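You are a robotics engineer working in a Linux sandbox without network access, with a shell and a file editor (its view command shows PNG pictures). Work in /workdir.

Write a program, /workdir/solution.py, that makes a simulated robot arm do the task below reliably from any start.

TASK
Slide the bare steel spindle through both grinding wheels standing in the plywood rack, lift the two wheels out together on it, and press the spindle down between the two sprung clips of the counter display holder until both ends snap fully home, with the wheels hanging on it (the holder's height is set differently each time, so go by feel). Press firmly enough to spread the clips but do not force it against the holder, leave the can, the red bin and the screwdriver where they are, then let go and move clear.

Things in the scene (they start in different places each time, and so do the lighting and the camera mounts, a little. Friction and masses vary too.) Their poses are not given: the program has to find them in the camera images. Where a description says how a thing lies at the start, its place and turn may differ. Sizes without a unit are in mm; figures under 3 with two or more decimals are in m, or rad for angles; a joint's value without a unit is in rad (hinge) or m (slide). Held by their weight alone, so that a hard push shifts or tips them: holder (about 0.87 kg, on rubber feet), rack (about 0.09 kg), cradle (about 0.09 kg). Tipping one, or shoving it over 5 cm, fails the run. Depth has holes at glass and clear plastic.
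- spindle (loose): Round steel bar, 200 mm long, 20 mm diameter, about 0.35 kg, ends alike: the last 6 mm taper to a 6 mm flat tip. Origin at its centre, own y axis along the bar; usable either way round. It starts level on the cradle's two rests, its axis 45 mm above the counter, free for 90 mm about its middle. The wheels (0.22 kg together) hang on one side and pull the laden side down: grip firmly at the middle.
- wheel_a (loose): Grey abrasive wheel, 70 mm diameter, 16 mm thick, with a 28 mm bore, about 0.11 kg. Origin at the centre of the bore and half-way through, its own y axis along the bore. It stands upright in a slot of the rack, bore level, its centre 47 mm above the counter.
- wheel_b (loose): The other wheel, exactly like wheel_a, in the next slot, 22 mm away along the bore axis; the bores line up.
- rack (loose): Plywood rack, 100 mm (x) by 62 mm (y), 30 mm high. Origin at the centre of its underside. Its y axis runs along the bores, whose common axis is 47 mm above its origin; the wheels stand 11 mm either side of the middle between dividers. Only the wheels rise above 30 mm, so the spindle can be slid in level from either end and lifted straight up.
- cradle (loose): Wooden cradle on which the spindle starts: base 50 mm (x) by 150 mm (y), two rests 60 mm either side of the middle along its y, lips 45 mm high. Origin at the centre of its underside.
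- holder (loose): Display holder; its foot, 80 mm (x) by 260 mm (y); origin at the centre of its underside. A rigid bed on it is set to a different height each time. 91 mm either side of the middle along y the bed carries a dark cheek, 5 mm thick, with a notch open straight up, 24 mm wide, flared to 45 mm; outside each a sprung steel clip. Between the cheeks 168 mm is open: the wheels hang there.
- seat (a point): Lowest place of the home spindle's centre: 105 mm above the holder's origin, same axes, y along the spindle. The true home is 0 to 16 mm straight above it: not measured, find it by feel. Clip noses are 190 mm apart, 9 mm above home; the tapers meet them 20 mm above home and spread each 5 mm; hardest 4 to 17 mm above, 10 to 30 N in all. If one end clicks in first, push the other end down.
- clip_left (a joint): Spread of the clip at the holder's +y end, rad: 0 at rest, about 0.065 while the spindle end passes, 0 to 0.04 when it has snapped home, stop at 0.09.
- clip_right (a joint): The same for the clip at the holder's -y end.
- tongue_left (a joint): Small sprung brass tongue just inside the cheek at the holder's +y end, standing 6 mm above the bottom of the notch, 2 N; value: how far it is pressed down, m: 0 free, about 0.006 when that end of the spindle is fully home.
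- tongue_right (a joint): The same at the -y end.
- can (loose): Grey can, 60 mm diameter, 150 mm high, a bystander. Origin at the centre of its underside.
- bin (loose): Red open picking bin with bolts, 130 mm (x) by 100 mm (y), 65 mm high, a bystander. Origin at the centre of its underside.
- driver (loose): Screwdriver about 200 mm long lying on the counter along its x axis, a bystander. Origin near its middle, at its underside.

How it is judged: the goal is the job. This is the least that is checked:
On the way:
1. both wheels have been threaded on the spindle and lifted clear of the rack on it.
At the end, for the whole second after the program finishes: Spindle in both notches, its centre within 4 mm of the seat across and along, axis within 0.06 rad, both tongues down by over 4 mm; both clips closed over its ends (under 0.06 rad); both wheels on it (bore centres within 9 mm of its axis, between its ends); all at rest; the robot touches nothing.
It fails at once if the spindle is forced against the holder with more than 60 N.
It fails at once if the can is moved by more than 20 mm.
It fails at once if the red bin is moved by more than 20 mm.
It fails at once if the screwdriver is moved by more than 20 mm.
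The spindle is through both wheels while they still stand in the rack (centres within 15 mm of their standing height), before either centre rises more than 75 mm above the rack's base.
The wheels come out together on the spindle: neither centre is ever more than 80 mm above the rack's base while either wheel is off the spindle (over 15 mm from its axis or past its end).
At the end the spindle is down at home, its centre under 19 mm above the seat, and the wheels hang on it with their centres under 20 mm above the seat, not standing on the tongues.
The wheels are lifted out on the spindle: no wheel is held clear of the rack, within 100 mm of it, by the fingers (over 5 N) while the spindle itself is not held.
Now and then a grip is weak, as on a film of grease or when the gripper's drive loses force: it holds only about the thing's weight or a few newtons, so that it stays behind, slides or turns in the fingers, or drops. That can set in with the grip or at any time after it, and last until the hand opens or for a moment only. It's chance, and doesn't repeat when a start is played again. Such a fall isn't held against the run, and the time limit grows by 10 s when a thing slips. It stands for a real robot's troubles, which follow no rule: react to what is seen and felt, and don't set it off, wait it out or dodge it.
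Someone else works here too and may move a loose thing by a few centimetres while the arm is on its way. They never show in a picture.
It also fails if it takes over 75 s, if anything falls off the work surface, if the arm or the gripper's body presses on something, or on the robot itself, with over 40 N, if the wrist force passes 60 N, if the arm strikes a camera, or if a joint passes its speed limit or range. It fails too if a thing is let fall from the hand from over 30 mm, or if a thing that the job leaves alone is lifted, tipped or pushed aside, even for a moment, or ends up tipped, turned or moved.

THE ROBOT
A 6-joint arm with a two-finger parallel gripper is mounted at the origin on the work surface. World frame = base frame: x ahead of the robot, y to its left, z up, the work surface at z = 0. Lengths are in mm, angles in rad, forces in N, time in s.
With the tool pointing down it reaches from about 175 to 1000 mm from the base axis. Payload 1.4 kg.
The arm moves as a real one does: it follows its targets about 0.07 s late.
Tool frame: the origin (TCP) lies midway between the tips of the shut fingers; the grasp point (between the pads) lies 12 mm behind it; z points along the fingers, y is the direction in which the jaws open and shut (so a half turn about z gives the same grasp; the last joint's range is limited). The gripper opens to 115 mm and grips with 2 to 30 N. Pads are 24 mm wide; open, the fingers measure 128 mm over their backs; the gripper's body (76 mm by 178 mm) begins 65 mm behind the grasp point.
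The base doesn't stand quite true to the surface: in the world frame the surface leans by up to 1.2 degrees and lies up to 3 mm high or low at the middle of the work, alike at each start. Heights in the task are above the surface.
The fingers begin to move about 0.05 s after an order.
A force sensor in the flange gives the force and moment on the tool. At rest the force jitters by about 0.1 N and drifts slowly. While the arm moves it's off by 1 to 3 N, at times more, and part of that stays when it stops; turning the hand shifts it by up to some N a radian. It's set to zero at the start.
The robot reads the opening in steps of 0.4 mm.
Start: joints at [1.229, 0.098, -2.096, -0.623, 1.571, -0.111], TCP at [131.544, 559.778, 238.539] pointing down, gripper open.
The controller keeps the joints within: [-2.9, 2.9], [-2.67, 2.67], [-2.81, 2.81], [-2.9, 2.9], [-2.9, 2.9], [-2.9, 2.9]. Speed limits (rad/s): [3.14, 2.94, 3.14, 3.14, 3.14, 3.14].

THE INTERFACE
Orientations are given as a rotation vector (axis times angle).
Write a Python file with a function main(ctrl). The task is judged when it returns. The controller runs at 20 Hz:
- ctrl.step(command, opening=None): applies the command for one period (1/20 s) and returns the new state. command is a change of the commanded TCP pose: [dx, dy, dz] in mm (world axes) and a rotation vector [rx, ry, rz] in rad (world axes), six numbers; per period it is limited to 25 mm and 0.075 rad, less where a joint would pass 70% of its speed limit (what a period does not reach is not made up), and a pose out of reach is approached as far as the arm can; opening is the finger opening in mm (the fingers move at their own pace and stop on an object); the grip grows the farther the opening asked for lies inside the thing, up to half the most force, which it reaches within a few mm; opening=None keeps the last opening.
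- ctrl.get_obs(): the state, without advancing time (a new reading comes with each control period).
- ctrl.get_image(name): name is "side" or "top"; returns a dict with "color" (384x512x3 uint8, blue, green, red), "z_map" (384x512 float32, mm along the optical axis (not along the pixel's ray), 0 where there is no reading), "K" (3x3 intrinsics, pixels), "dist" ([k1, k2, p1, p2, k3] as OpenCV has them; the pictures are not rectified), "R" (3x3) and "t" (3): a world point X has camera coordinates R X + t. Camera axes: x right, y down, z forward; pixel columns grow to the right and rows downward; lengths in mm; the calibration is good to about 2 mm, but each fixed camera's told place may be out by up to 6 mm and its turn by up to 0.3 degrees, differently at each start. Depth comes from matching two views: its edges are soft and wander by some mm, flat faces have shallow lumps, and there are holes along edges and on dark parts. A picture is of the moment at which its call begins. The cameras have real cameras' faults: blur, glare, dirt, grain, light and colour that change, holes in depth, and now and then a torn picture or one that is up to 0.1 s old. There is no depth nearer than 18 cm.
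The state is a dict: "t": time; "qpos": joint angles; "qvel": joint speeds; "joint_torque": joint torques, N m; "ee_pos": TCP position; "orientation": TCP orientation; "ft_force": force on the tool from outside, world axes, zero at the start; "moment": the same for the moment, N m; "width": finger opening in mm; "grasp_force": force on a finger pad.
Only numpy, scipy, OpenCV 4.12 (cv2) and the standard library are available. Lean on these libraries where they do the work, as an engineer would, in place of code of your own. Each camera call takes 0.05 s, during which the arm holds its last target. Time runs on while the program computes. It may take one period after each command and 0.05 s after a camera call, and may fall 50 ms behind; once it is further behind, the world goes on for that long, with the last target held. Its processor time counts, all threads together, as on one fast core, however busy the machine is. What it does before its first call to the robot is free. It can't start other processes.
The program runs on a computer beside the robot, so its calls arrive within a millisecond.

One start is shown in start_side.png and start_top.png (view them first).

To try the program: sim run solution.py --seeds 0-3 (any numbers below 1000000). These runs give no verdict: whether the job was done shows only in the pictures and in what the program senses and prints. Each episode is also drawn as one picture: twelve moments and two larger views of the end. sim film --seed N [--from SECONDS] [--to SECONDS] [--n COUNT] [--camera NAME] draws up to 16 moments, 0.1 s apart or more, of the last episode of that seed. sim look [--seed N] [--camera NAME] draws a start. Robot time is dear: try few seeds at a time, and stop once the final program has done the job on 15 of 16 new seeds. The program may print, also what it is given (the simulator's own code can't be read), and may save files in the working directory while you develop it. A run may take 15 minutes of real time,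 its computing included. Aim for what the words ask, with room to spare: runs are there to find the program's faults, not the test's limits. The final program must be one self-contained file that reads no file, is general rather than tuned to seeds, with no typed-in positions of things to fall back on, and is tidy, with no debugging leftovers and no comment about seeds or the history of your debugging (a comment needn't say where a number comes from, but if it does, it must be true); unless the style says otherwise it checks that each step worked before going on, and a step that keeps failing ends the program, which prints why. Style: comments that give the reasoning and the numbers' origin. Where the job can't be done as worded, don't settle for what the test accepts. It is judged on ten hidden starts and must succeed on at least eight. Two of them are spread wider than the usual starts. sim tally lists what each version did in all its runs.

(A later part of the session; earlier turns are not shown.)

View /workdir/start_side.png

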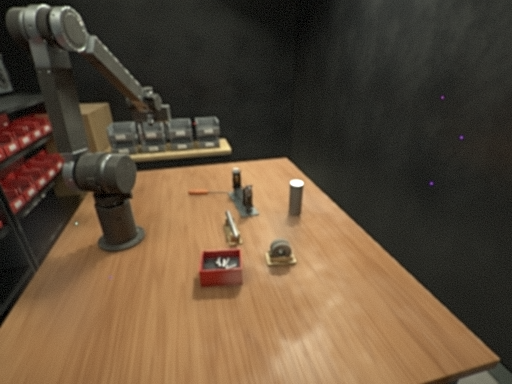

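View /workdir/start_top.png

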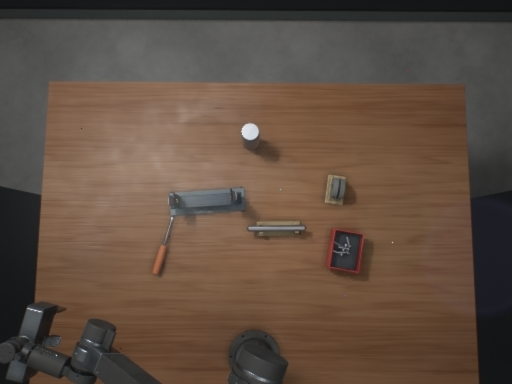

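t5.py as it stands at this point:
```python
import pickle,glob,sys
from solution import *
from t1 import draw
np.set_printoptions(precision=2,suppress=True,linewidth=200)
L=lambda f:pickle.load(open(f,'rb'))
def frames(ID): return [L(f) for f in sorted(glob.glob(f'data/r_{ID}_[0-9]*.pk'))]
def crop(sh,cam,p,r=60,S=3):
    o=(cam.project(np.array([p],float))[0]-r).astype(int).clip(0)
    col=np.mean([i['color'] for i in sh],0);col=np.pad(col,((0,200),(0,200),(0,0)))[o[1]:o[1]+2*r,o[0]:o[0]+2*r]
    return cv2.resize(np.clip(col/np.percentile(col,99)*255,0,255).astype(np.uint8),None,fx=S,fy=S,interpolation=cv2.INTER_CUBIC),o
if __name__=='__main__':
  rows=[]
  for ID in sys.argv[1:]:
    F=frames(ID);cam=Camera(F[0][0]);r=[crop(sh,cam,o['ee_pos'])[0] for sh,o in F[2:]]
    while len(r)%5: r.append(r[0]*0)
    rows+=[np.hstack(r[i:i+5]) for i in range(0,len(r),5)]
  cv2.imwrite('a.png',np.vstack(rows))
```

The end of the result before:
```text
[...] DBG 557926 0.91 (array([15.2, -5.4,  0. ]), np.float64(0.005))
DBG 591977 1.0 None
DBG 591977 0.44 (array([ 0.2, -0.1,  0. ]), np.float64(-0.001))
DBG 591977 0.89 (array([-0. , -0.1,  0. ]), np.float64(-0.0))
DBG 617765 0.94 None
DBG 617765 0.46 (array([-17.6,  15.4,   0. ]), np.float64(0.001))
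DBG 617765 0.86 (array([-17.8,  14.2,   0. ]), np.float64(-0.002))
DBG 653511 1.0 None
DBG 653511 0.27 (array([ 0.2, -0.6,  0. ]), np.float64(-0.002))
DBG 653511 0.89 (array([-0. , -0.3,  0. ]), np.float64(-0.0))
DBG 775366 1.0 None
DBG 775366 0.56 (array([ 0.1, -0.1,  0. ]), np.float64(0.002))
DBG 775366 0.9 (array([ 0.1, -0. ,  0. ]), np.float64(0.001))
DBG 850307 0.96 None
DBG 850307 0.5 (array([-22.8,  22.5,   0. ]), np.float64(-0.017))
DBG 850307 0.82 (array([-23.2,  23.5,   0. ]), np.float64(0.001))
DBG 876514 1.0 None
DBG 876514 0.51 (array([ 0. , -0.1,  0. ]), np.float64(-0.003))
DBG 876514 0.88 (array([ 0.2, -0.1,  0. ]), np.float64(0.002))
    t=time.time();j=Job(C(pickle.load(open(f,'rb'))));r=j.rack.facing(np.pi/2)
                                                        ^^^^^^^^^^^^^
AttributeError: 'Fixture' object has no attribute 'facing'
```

```bash
cd /workdir; cat > go.sh <<'E'
cat solution.py wrap.py $2 > dev.py; sim run dev.py --seeds $1 > out.txt
grep -v -e "DBG holder" -e "DBG rack" -e drawn -e "printed:" -e "DBG slip" -e "DBG hover" -e "DBG load" out.txt | sed 's/np.float64//g; s/peaks (forces.*limit)://; s/^ *//; s/DBG //; s/Pose(p=array//' | awk '/^seed/{printf "\n"}{printf "%s | ",$0}'; echo
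E
rm data/r_*; bash go.sh 8,9,15-20
```

```text

seed 8: ran (38.22 s, 1.72 s of it while the program computed) | {'wrist_N': 30.07, 'joint_speed': 0.44}; upsets: ['holder was moved 16 mm at 19.9 s'] | ID 160839 | reg [-2.1 -3.7  1.9] 0.77 118.9 | room 147 0 1 1 [-10.    0.   -1.1] | wheels 48.024331527111215 [ 0.065 -0.142 -2.403  0.004  0.079  0.004] | Setback: the holder has been moved 23.0 | meet 20.7 4.9 | press 1.8 32 [  1.7  -1.7 119.2] | felt [-0.7 -0.9] | survey ([501.27795336, 328.6085754 , 120.93581325]), yaw=(1.3409237527060458), pitch=(0.019997333973150535)) [28. 36. 44. 52. 60. 68. 76.] True 15 [0. 4.] | Done: the spindle is home with both wheels on it. | 
seed 9: ran (56.35 s, 2.45 s of it while the program computed) | {'wrist_N': 15.55, 'joint_speed': 0.41}; upsets: ['holder was moved 22 mm at 20.0 s'] | ID 83060 | reg [4.2 4.9 2.7] 0.79 116.7 | room 110 8 1 -1 [ 9.9 -0.  -1.1] | wheels -47.880042505664235 [-2.600e-01  2.060e-01 -2.064e+00 -2.000e-03 -6.100e-02 -4.000e-03] | meet 14.1 1.6 | Setback: the spindle missed the clips 30.0333 | meet 13.7 2.8 | Setback: the spindle missed the clips 38.0917 | meet 13.6 2.3 | Setback: the spindle missed the clips 46.0833 | Setback: the wheels came off the spindle 48.125 | survey ([ 512.90670481, -109.6842881 ,   45.        ]), yaw=(1.7892185253491546), pitch=0.0) [] False 0 [10. 10.] | Stopped: the wheels are neither both on the spindle nor both in the rack | 
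seed 15: ran (33.16 s, 1.51 s of it while the program computed) | {'wrist_N': 31.16, 'joint_speed': 0.55} | ID 188081 | reg [-0.8  0.6  2.6] 0.7 114.0 | room 84 258 1 -1 [10.  -0.  -1.4] | wheels -47.9718711319927 [-0.388  0.045 -1.954  0.002 -0.087  0.005] | meet 20.6 5.6 | press 2.0 32 [  1.1   2.3 114.7] | felt [ 0.1 -0. ] | survey ([ 644.72703826, -154.1341654 ,  114.95543925]), yaw=(1.5494046359028815), pitch=(-0.009999666686665238)) [28. 36. 44. 52. 60. 68.] True 16 [2. 0.] | Done: the spindle is home with both wheels on it. | 
seed 16: ran (33.28 s, 1.48 s of it while the program computed) | {'wrist_N': 30.68, 'joint_speed': 0.4}; upsets: ['holder was moved 20 mm at 6.1 s'] | ID 216454 | reg [-6.8 -5.4  2.4] 0.81 114.1 | room 119 327 1 -1 [ 9.8 -0.  -1.2] | wheels -47.84694754146528 [-0.483  0.39  -2.735  0.007 -0.076 -0.01 ] | meet 20.1 5.1 | press 1.5 33 [  1.2   1.7 114.3] | felt [-0.4 -0.7] | survey ([ 558.56342566, -345.69790882,  116.11198148]), yaw=(1.2969863451253423), pitch=(0.0)) [28. 36. 44. 52. 60. 68.] True 16 [2. 2.] | Done: the spindle is home with both wheels on it. | 
seed 17: ran (32.15 s, 1.55 s of it while the program computed) | {'wrist_N': 31.06, 'joint_speed': 0.5} | ID 482503 | reg [-7.9  5.8  2.2] 0.8 107.6 | room 0 131 -1 1 [-10.3  -0.   -1.2] | wheels 48.25410996687208 [ 0.577 -0.247 -2.323 -0.003  0.106  0.018] | meet 20.7 5.0 | press 2.3 32 [  1.    1.7 108.6] | felt [-0.  -0.3] | survey ([ 551.1922625 , -247.95452688,  108.63710034]), yaw=(1.7110631905043914), pitch=(-0.009999666686665238)) [-68. -60. -52. -44. -36. -28.] True 15 [2. 0.] | Done: the spindle is home with both wheels on it. | 
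seed 18: ran (32.36 s, 1.46 s of it while the program computed) | {'wrist_N': 30.91, 'joint_speed': 0.44}; upsets: ['holder was moved 35 mm at 6.1 s'] | ID 84204 | reg [0.7 2.  3.7] 0.61 120.1 | room 130 27 1 -1 [ 9.8 -0.  -1.4] | wheels -47.84798187757655 [-0.053 -0.361 -2.526 -0.003 -0.098  0.012] | meet 19.4 5.1 | press 0.9 33 [ -0.3   1.3 119.7] | felt [0.4 0.3] | survey ([561.68706497, 228.37638526, 122.13091599]), yaw=(1.555907999163169), pitch=(0.0)) [28. 36. 44. 52. 60. 68. 76.] True 15 [2. 2.] | Done: the spindle is home with both wheels on it. | 
seed 19: ran (42.22 s, 2.97 s of it while the program computed) | {'wrist_N': 54.8, 'joint_speed': 0.65} | ID 234083 | reg [3.6 4.8 2.9] 0.7 110.2 | room 70 221 1 1 [-10.1   0.   -1.3] | wheels 48.099671413794646 [ 2.900e-02 -1.110e-01 -2.502e+00  7.000e-03  8.500e-02 -1.000e-03] | Setback: the wheels did not come up on the spindle 17.225 | survey ([165.45250329, 272.06641467,  -4.80580676]), yaw=(0.08003221384092944), pitch=(0.0)) [-36. -28.] False 0 [10. 10.] | Setback: the fingers did not close on the spindle 23.9583 | survey ([234.68484481, 263.77956058,  -4.85855847]), yaw=(1.3401997774411658), pitch=(0.019500209538032665)) [] False 0 [10. 10.] | Setback: the fingers did not close on the spindle 29.775 | survey ([158.06045753, 267.90370677,  -4.84183324]), yaw=(0.10635584101492927), pitch=(0.009669008282395891)) [] False 0 [10. 10.] | Setback: the fingers did not close on the spindle 35.7 | survey ([590.31889976, 261.61726551,  36.11110794]), yaw=(1.350555956594963), pitch=(0.26300903640004536)) [36. 44. 52. 60. 68. 76.] False 0 [10. 10.] | Setback: something is in the way below the hand 40.9167 | Stopped: too many setbacks, the last: something is in the way below the hand | 
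seed 20: ran (35.93 s, 1.53 s of it while the program computed) | {'wrist_N': 31.29, 'joint_speed': 0.42}; upsets: ['holder was moved 26 mm at 18.2 s'] | ID 207705 | reg [-1.3 -3.6  2.9] 0.79 111.4 | room 103 49 1 1 [-10.1   0.   -0.9] | wheels 48.10378893116261 [ 0.113 -0.387 -2.244 -0.006  0.099  0.   ] | meet 20.7 4.9 | press 2.2 32 [  0.3  -1.1 112.3] | felt [0.7 0.3] | survey ([524.98225501, 285.51466216, 113.44566171]), yaw=(1.6911446123305525), pitch=(0.009999666686665238)) [28. 36. 44. 52. 60. 68.] True 16 [1. 3.] | Done: the spindle is home with both wheels on it. | 8 run |
```

```bash
cd /workdir; grep -A60 "^seed 9" out.txt | grep -e slip -e holder -e load | head -32;  grep -A30 "^seed 19" out.txt | grep -e slip; python3 - <<'E'
from t5 import *
rows=[]
for ID,p,ks in ((83060,[530,300,100],range(7,19)),(234083,[600,280,50],range(5,11))):
    F=frames(ID);cam=Camera(F[0][0]);r=[crop(F[k][0],cam,p,50,3)[0] for k in ks if k<len(F)]
    while len(r)%6: r.append(r[0]*0)
    rows+=[np.hstack(r[i:i+6]) for i in range(0,len(r),6)]
v=View(cam,F[7][0]);R=v.ridges();im=cv2.resize(np.where(np.isnan(R),100,R*255).astype(np.uint8)[::-1,::-1],None,fx=2.9,fy=2.9,interpolation=0)
h=cv2.resize(np.nan_to_num(v.heights*2.5+30).clip(0,255).astype(np.uint8)[::-1,::-1],None,fx=2.9,fy=2.9,interpolation=0)
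im=cv2.cvtColor(np.hstack([im,h]),8);rows.append(np.pad(im,((0,0),(0,1800-im.shape[1]),(0,0))))
cv2.imwrite('a.png',np.vstack(rows))
log=L('data/r_83060_log.pk')
for t,o,op in log:
    if 24<o['t']<27.5 and int(o['t']*20)%3==0: print(t,round(o['t'],2),op,o['ee_pos'],o['ft_force'],o['moment'],round(o['width'],1),round(o['grasp_force'],1))
E
```

View /workdir/a.png

```text
  peaks (forces smoothed over 0.04 s; joint_speed as a share of its limit): {'wrist_N': 15.55, 'joint_speed': 0.41}; upsets: ['holder was moved 22 mm at 20.0 s']
    DBG holder 0.94 None
    DBG slip? [ 4.5 -0.5] [-84.  84.] 7
    DBG holder 0.94 (array([-0.5, -0. ,  0. ]), np.float64(-0.001))
    DBG slip? [ 4.3 -0.5] [-76.  84.] 8
    DBG slip? [ 3.3 -1.5] [-76.  84.] 6
    DBG slip? [-0.  0.] [-84.  84.] 8
    DBG holder 0.32 (array([-14.9,  15.3,   0. ]), np.float64(-0.01))
    DBG holder 0.94 (array([-17.4,  15.4,   0. ]), np.float64(-0.001))
    DBG load [ 0.782  0.167 -0.018 -0.     0.002 -0.007]
    DBG slip? [2.  1.2] [ 4. 84.] 11
    DBG holder 0.45 (array([ 0.5, -0.6,  0. ]), np.float64(-0.003))
    DBG holder 0.94 (array([ 0.4, -0.2,  0. ]), np.float64(0.001))
    DBG holder 0.47 (array([0.7, 0.2, 0. ]), np.float64(0.003))
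    DBG load [ 0.638 -0.278  0.13   0.003 -0.002 -0.005]
    DBG slip? [2.3 7.9] [ 4. 84.] 11
    DBG holder 0.46 (array([-0.3, -0.5,  0. ]), np.float64(-0.002))
    DBG holder 0.95 (array([0. , 0.2, 0. ]), np.float64(-0.002))
    DBG holder 0.48 (array([ 0.2, -0.1,  0. ]), np.float64(0.001))
    DBG load [ 0.773 -0.405  0.303  0.005 -0.114 -0.012]
    DBG slip? [1.4 9.4] [ 4. 84.] 11
    DBG holder 0.5 (array([-0.2, -0.2,  0. ]), np.float64(0.007))
    DBG holder 0.95 (array([ 0. , -0.3,  0. ]), np.float64(-0.004))
    DBG holder 0.46 (array([-0.2,  1.1,  0. ]), np.float64(0.017))
    DBG load [ 1.035  0.064  1.959  0.014 -0.156 -0.016]
    DBG holder 0.99 (array([0.4, 0.3, 0. ]), np.float64(0.006))
    DBG holder 1.0 None
    DBG slip? [-0.6  1.5] [12. 84.] 10
    DBG holder 1.0 (array([ 0.1, -0. ,  0. ]), np.float64(-0.001))
    DBG slip? [ 1.9 -0.5] [ 4. 84.] 11
    DBG slip? [ 0.8 -0.8] [-84.  84.] 9
    DBG slip? [-0.  0.] [-84.  84.] 7
    DBG slip? [-0.7  2.7] [-84.  84.] 7
    DBG slip? [ 5.8 -0.4] [-84. -36.] 7
attempt/seat/approach/look/rest 24.02 None [535.21 307.17 188.99] [-4.54  0.8  -6.27] [-0.03 -0.01  0.06] 19.7 15.0
attempt/seat/rest 24.48 None [535.99 305.97 188.84] [-4.65  1.09 -6.51] [-0.03 -0.01  0.08] 19.7 15.0
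attempt/seat/descend/move 24.62 None [536.04 305.98 188.57] [-5.28  1.21 -6.45] [-0.06  0.02  0.07] 19.7 15.0
attempt/seat/descend/move 24.77 None [537.42 306.59 183.03] [-4.42  1.68 -5.03] [-0.02 -0.05  0.07] 19.7 15.0
attempt/seat/descend/move 24.93 None [535.86 305.9  166.16] [-5.44  1.08 -7.08] [-0.04 -0.02  0.07] 19.7 15.0
attempt/seat/descend/move 25.07 None [535.12 305.57 150.13] [-4.89  1.1  -6.38] [-0.03 -0.03  0.06] 19.7 15.0
attempt/seat/descend/move 25.23 None [535.16 305.58 141.38] [-4.98  1.08 -7.35] [-0.03 -0.04  0.07] 19.7 15.0
attempt/seat/rest 25.68 None [535.73 305.83 142.67] [-4.44  1.22 -6.54] [-0.04 -0.02  0.06] 19.7 15.0
attempt/seat/press 25.83 None [535.73 305.84 142.67] [-5.01  1.35 -6.64] [-0.06 -0.01  0.07] 19.7 15.0
attempt/seat/press 25.98 None [536.75 306.29 141.91] [-4.43  1.35 -5.86] [-0.04 -0.03  0.06] 19.7 15.0
attempt/seat/press 26.13 None [536.23 306.06 137.26] [-4.31  1.02 -7.12] [-0.04 -0.02  0.07] 19.7 15.0
attempt/seat/press 26.28 None [535.81 305.87 133.24] [-4.52  1.66 -6.19] [-0.04 -0.01  0.07] 19.7 15.0
attempt/seat/press 26.43 None [535.92 305.92 130.17] [-4.39  1.26 -6.35] [-0.03 -0.03  0.07] 19.7 15.0
attempt/seat/press 26.58 None [536.14 306.03 127.26] [-4.71  2.2  -5.62] [ 0.02 -0.04  0.06] 19.7 15.0
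attempt/seat/press 26.73 None [536.5  306.2  124.56] [-4.48  2.23 -5.34] [ 0.06 -0.08  0.07] 19.7 15.0
attempt/seat/press 26.88 None [536.62 306.45 121.64] [-4.02  2.72 -5.  ] [ 0.05 -0.06  0.08] 19.7 15.0
attempt/seat/press 27.03 None [536.36 307.23 118.62] [-4.76  1.73 -4.38] [-0.03 -0.05  0.08] 19.7 15.0
attempt/seat/press 27.18 None [536.32 307.71 116.12] [-4.57  1.01 -4.58] [-0.13  0.01  0.06] 19.7 15.0
attempt/seat/press 27.33 None [536.6  307.96 114.1 ] [-5.21  1.34 -4.9 ] [-0.13  0.02  0.06] 19.7 15.0
attempt/seat/start_again/move 27.48 None [536.34 307.97 113.33] [-3.72  2.58 -5.61] [ 0.04 -0.13  0.09] 19.7 15.0
```

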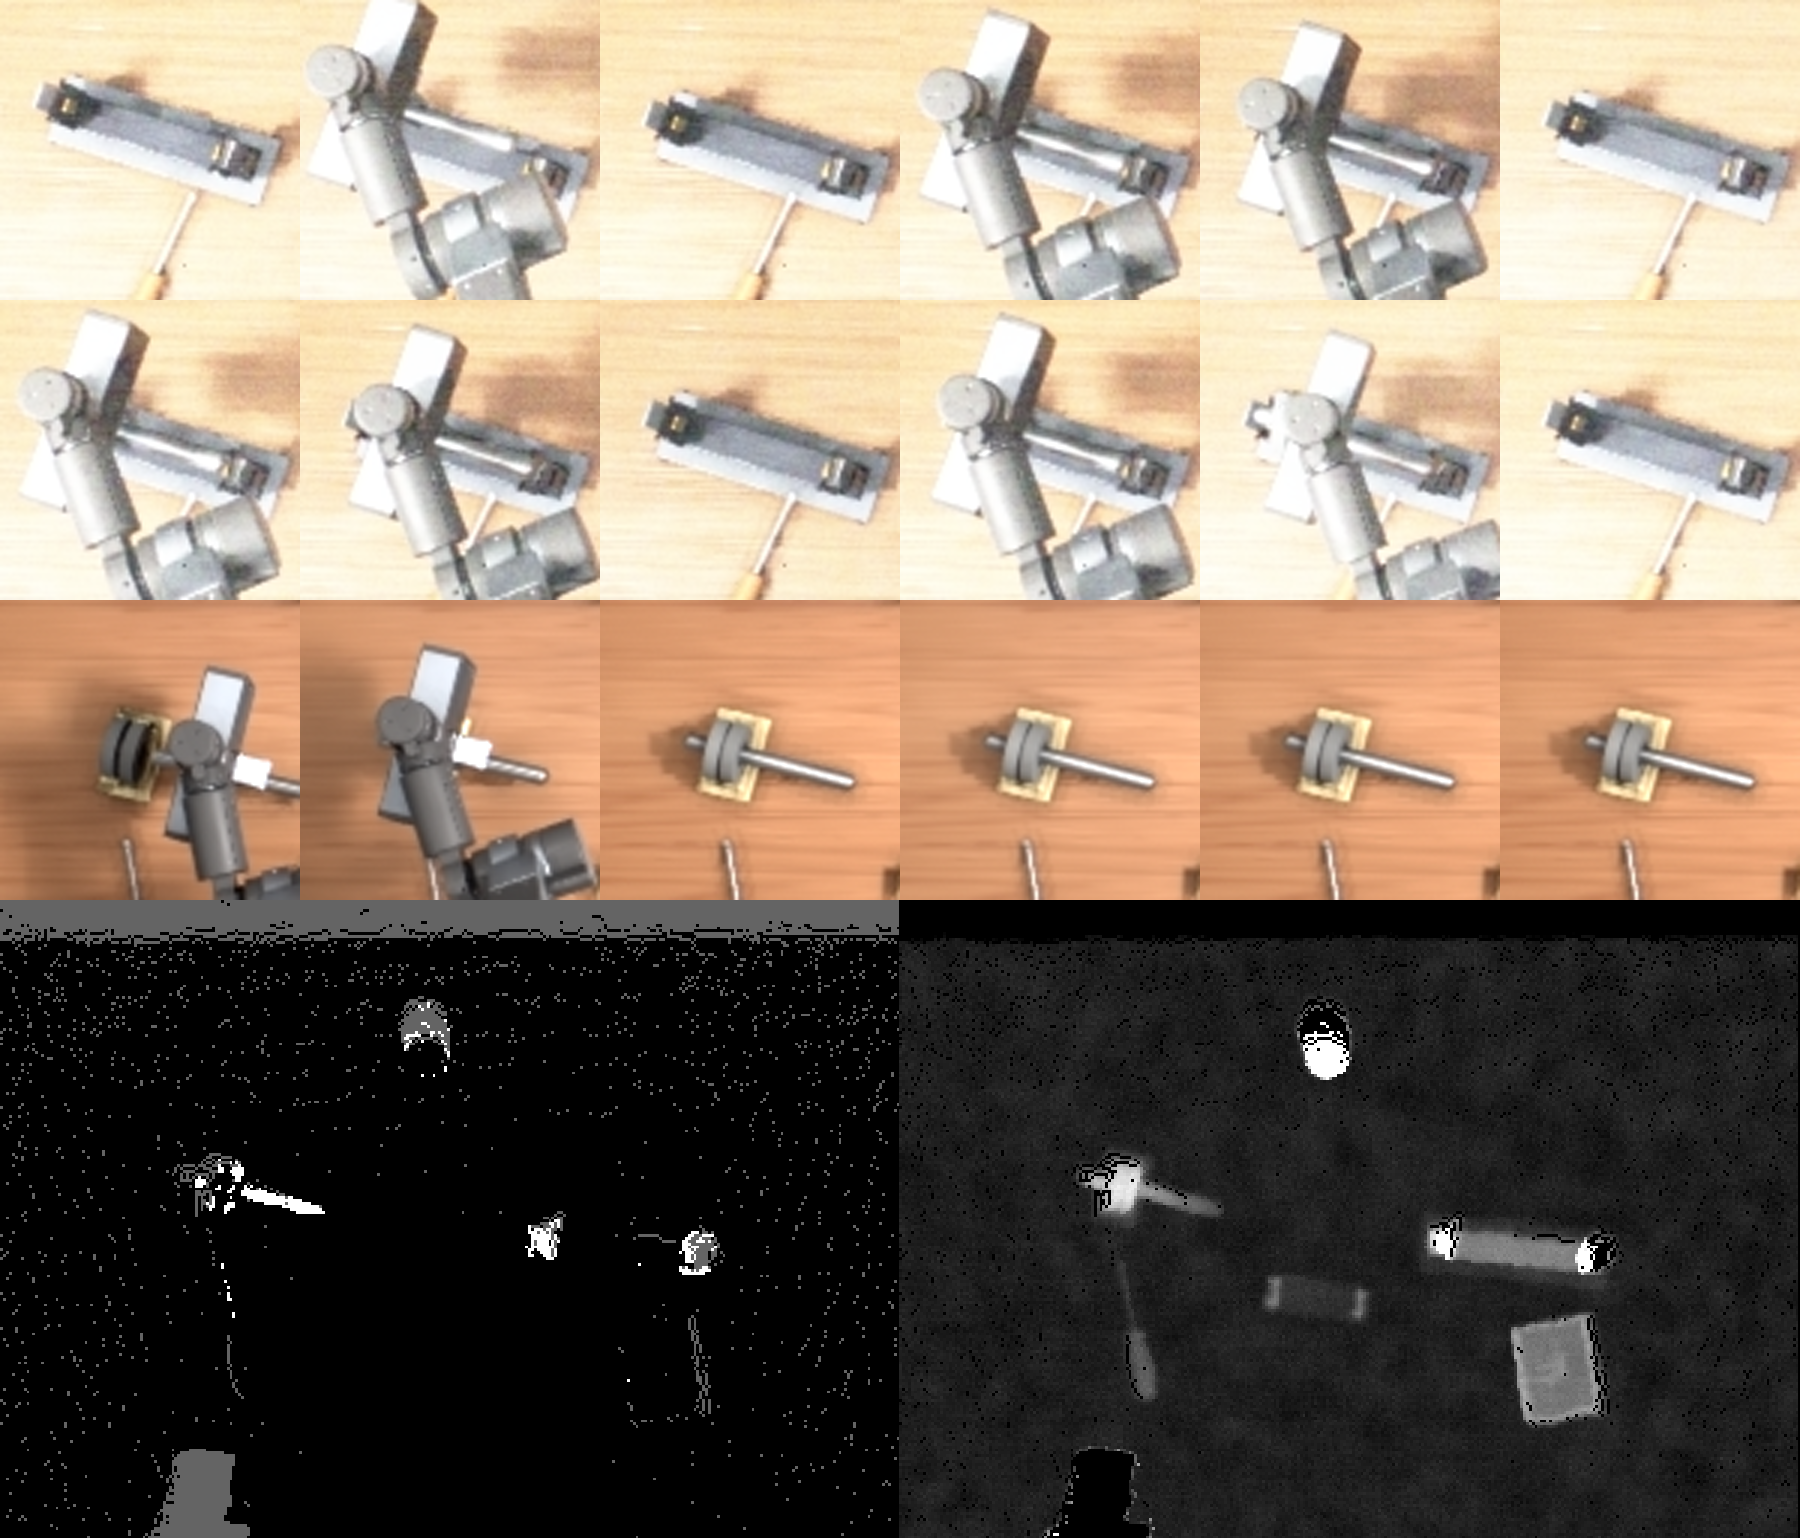

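```bash
cd /workdir; python3 - <<'E'
from t5 import *
import re
log=L('data/r_234083_log.pk')
for t,o,op in log:
    if 39.9<o['t']<40.4: print(t,round(o['t'],2),op,o['ee_pos'],o['ft_force'],o['moment'],round(o['width'],1))
txt=open('out.txt').read()
for ID,off in re.findall(r'ID (\d+).*?reg \[(.*?)\]',txt,re.S):
    off=np.array(off.split(),float);F=frames(ID);cam=Camera(F[0][0]);Ln=Rotation.from_rotvec(cam.lean);out=[]
    gx=float(re.search(ID+r'.*?room \S+ \S+ \S+ \S+ \[ *(\S+)',txt,re.S)[1])
    for sh,o in F[:10]:
        if abs(o['width']-20)>2: continue
        R=Ln.inv()*Rotation.from_rotvec(o['orientation'])*Arm.TOOL;y,d,_=R.as_euler('ZYX')
        h=Pose(Ln.inv().apply(o['ee_pos']-MAP_MIDDLE)+MAP_MIDDLE+off+R.apply([gx,0,10.8]),y,-d);x,z=View(cam,sh).crest(h,55)
        out.append('z%d '%h.p[2]+' '.join('%.1f(%d)'%(np.median(z[s*x>50]),(s*x>50).sum()) if (s*x>50).any() else '-' for s in(-1,1)))
    print(ID,gx,' | '.join(out))
E
cat > probe.py <<'E'

def _seat(self):
    arm=self.arm;heading = arm.reachable(self.holder.pose, arm.target.yaw).yaw
    over=lambda h,x=0,y=0:self.hand_for(self.holder.pose.facing(heading).moved(x,y).at(h))
    self.approach(self.holder, lambda: over(LADEN_Z), LADEN_Z);arm.move(over(self.home+42));self.holder.locate(self.look());self.look_clear(self.holder,LADEN_Z);arm.travel(over(self.home+40),LADEN_Z)
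    print('heading',heading)
    for x,y in [(x,0) for x in(0,-3,3,-6,6,-9,9,-14,14)]+[(0,-8),(0,8)]:
        arm.move(over(self.home+(34 if y==0 else 40),x,y));f=arm.rest(.4);h=[]
        while self.held().p[2]>self.home+15:
            arm.step(arm.target.raised(-.5));h.append(arm.wrench()-f);w=np.mean(h[-3:],0)
            if len(h)>4 and w[0,2]>.8:break
        print('P',x,y,round(self.held().p[2]-self.home,1),w.round(2).ravel());arm.move(over(self.home+34,x,y))
    raise Failure('probe')
Job.seat=_seat
E
sim film --seed 9 --from 44 --to 56 --n 12 --camera side; cp pics/part_*_9.png b.png; cp out.txt out_old.txt; cat solution.py wrap.py probe.py > dev.py; sim run dev.py --seeds 9,15 | grep -e seed -e " P " -e heading
```

View /workdir/b.png

```text
attempt/pick_up/travel/move 39.92 44.0 [598.99 285.99 129.56] [ 0.43 -0.17  0.11] [-0.14  0.04 -0.01] 43.8
attempt/pick_up/travel/move 39.97 44.0 [598.35 285.82 119.13] [-0.21  0.18 -0.42] [-0.14  0.04 -0.  ] 43.8
attempt/pick_up/travel/move 40.02 44.0 [598.02 285.72 108.94] [-0.85  0.73 -0.99] [-0.13  0.05 -0.  ] 43.8
attempt/pick_up/travel/move 40.07 44.0 [597.84 285.67  99.31] [-0.36  0.67 -0.57] [-0.15  0.04 -0.  ] 43.8
attempt/pick_up/travel/move 40.12 44.0 [597.64 285.62  90.57] [ 0.79 -0.09 -1.25] [-0.14  0.03 -0.  ] 43.8
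attempt/pick_up/travel/move 40.17 44.0 [597.24 285.49  83.03] [-0.36 -0.68 -0.24] [-0.14  0.04 -0.  ] 43.8
attempt/pick_up/travel/move 40.22 44.0 [596.81 285.3   77.24] [-0.43  0.44 -0.65] [-0.14  0.04 -0.01] 43.8
attempt/pick_up/travel/move 40.27 44.0 [596.49 285.08  73.75] [ 0.21  0.49 -0.41] [-0.15  0.04 -0.  ] 43.8
attempt/pick_up/descend/move 40.32 None [596.51 284.96  72.87] [ 0.39 -0.02 -0.17] [-0.15  0.05 -0.  ] 43.8
attempt/pick_up/descend/move 40.37 None [597.01 285.01  73.6 ] [-0.64 -0.19  0.45] [-0.14  0.05  0.  ] 43.8
160839 -10.0 z79 1.1(4) -0.9(5) | z113 0.5(3) 0.4(5) | z47 1.9(3) 2.4(5) | z65 0.8(3) 19.4(5) | z205 -1.2(5) - | z161 -1.5(5) - | z203 0.1(5) 8.6(4)
83060 9.9 z79 4.7(3) -0.2(5) | z112 3.5(5) 1.2(3) | z111 5.1(5) 1.2(3) | z46 2.4(4) 0.3(3) | z64 1.0(3) 0.5(4) | z206 - 2.3(5) | z204 -0.6(1) -1.3(5)
188081 10.0 z79 - 1.2(5) | z113 - -0.6(5) | z48 - 0.2(5) | z65 - 3.1(5) | z206 -0.3(3) 1.0(5) | z156 -0.7(3) 0.9(5)
216454 9.8 z79 1.7(2) 0.9(5) | z114 - -0.2(5) | z48 -0.9(1) 0.0(5) | z65 - 1.2(5) | z204 1.0(5) 2.7(4) | z155 0.7(4) 1.2(5)
482503 -10.3 z79 0.5(4) 1.0(4) | z113 - 1.1(5) | z47 - 4.0(5) | z65 0.7(2) 15.3(5) | z205 0.1(5) - | z150 -1.9(5) -
84204 9.8 z79 1.7(1) 1.1(5) | z113 -0.4(5) -1.2(3) | z47 2.4(4) 0.4(3) | z65 -0.2(3) 1.0(4) | z205 - 2.8(5) | z163 - 1.0(5)
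234083 -10.1 z79 1.5(5) -0.1(4) | z113 -0.2(5) 0.3(1) | z48 -0.0(5) 2.7(1) | z65 4.8(5) -
207705 -10.1 z79 1.6(5) 1.4(5) | z112 -0.5(3) 1.9(5) | z47 -1.0(3) 3.6(5) | z64 0.6(4) 18.2(5) | z204 -0.6(5) -2.0(1) | z204 0.6(5) 7.8(5) | z205 -0.1(5) -
picture: /workdir/pics/part_2_9.png
seed 9: ran (52.74 s, 1.64 s of it while the program computed)
    heading -1.8563128880182445
    P 0 0 25.9 [-1.06  0.2   0.83 -0.    0.07  0.  ]
    P -3 0 23.3 [-0.95  0.11  0.9   0.    0.03 -0.01]
    P 3 0 31.2 [ 0.08 -0.28  0.89  0.01  0.02  0.  ]
    P -6 0 21.2 [ 0.27 -0.26  0.8   0.   -0.05  0.01]
    P 6 0 15.2 [-0.33  0.49  0.89  0.02  0.02  0.01]
    P -9 0 27.1 [ 0.52 -0.41  0.89 -0.11 -0.07  0.05]
    P 9 0 28.4 [ 0.01  0.13  1.12 -0.02 -0.09 -0.  ]
    P -14 0 28.6 [ 0.05 -0.34  0.8  -0.06  0.01  0.03]
    P 14 0 33.4 [ 0.28 -0.22  1.27 -0.03 -0.1  -0.01]
    P 0 -8 22.9 [-0.99 -0.26  0.95  0.    0.06  0.  ]
    P 0 8 24.7 [-0.09  0.17  0.86 -0.01  0.02 -0.01]
seed 15: ran (48.83 s, 1.38 s of it while the program computed)
    heading -1.59523934748084
    P 0 0 26.3 [ 0.44 -0.11  0.99  0.01 -0.06 -0.  ]
    P -3 0 29.8 [ 0.89 -0.1   1.13 -0.   -0.09  0.  ]
    P 3 0 22.8 [ 0.82 -0.26  0.91 -0.01 -0.01 -0.01]
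    P -6 0 30.6 [ 1.13 -0.39  0.8   0.01 -0.09 -0.01]
    P 6 0 24.3 [-0.88  0.22  0.92  0.    0.09 -0.  ]
    P -9 0 28.3 [ 0.22 -0.13  0.95  0.03  0.08 -0.01]
    P 9 0 24.1 [ 0.64  0.13  0.89  0.05 -0.02  0.01]
    P -14 0 17.2 [-1.61  0.33  1.05  0.06  0.26 -0.02]
    P 14 0 33.1 [-0.14 -0.44  0.89  0.03  0.    0.01]
    P 0 -8 18.8 [-0.1  -0.26  0.86 -0.01  0.04  0.  ]
    P 0 8 18.5 [ 0.2  -0.32  1.11 -0.01  0.08 -0.  ]
seed 9 drawn, picture: /workdir/pics/film_44_9.png
seed 15 drawn, picture: /workdir/pics/film_44_15.png
```

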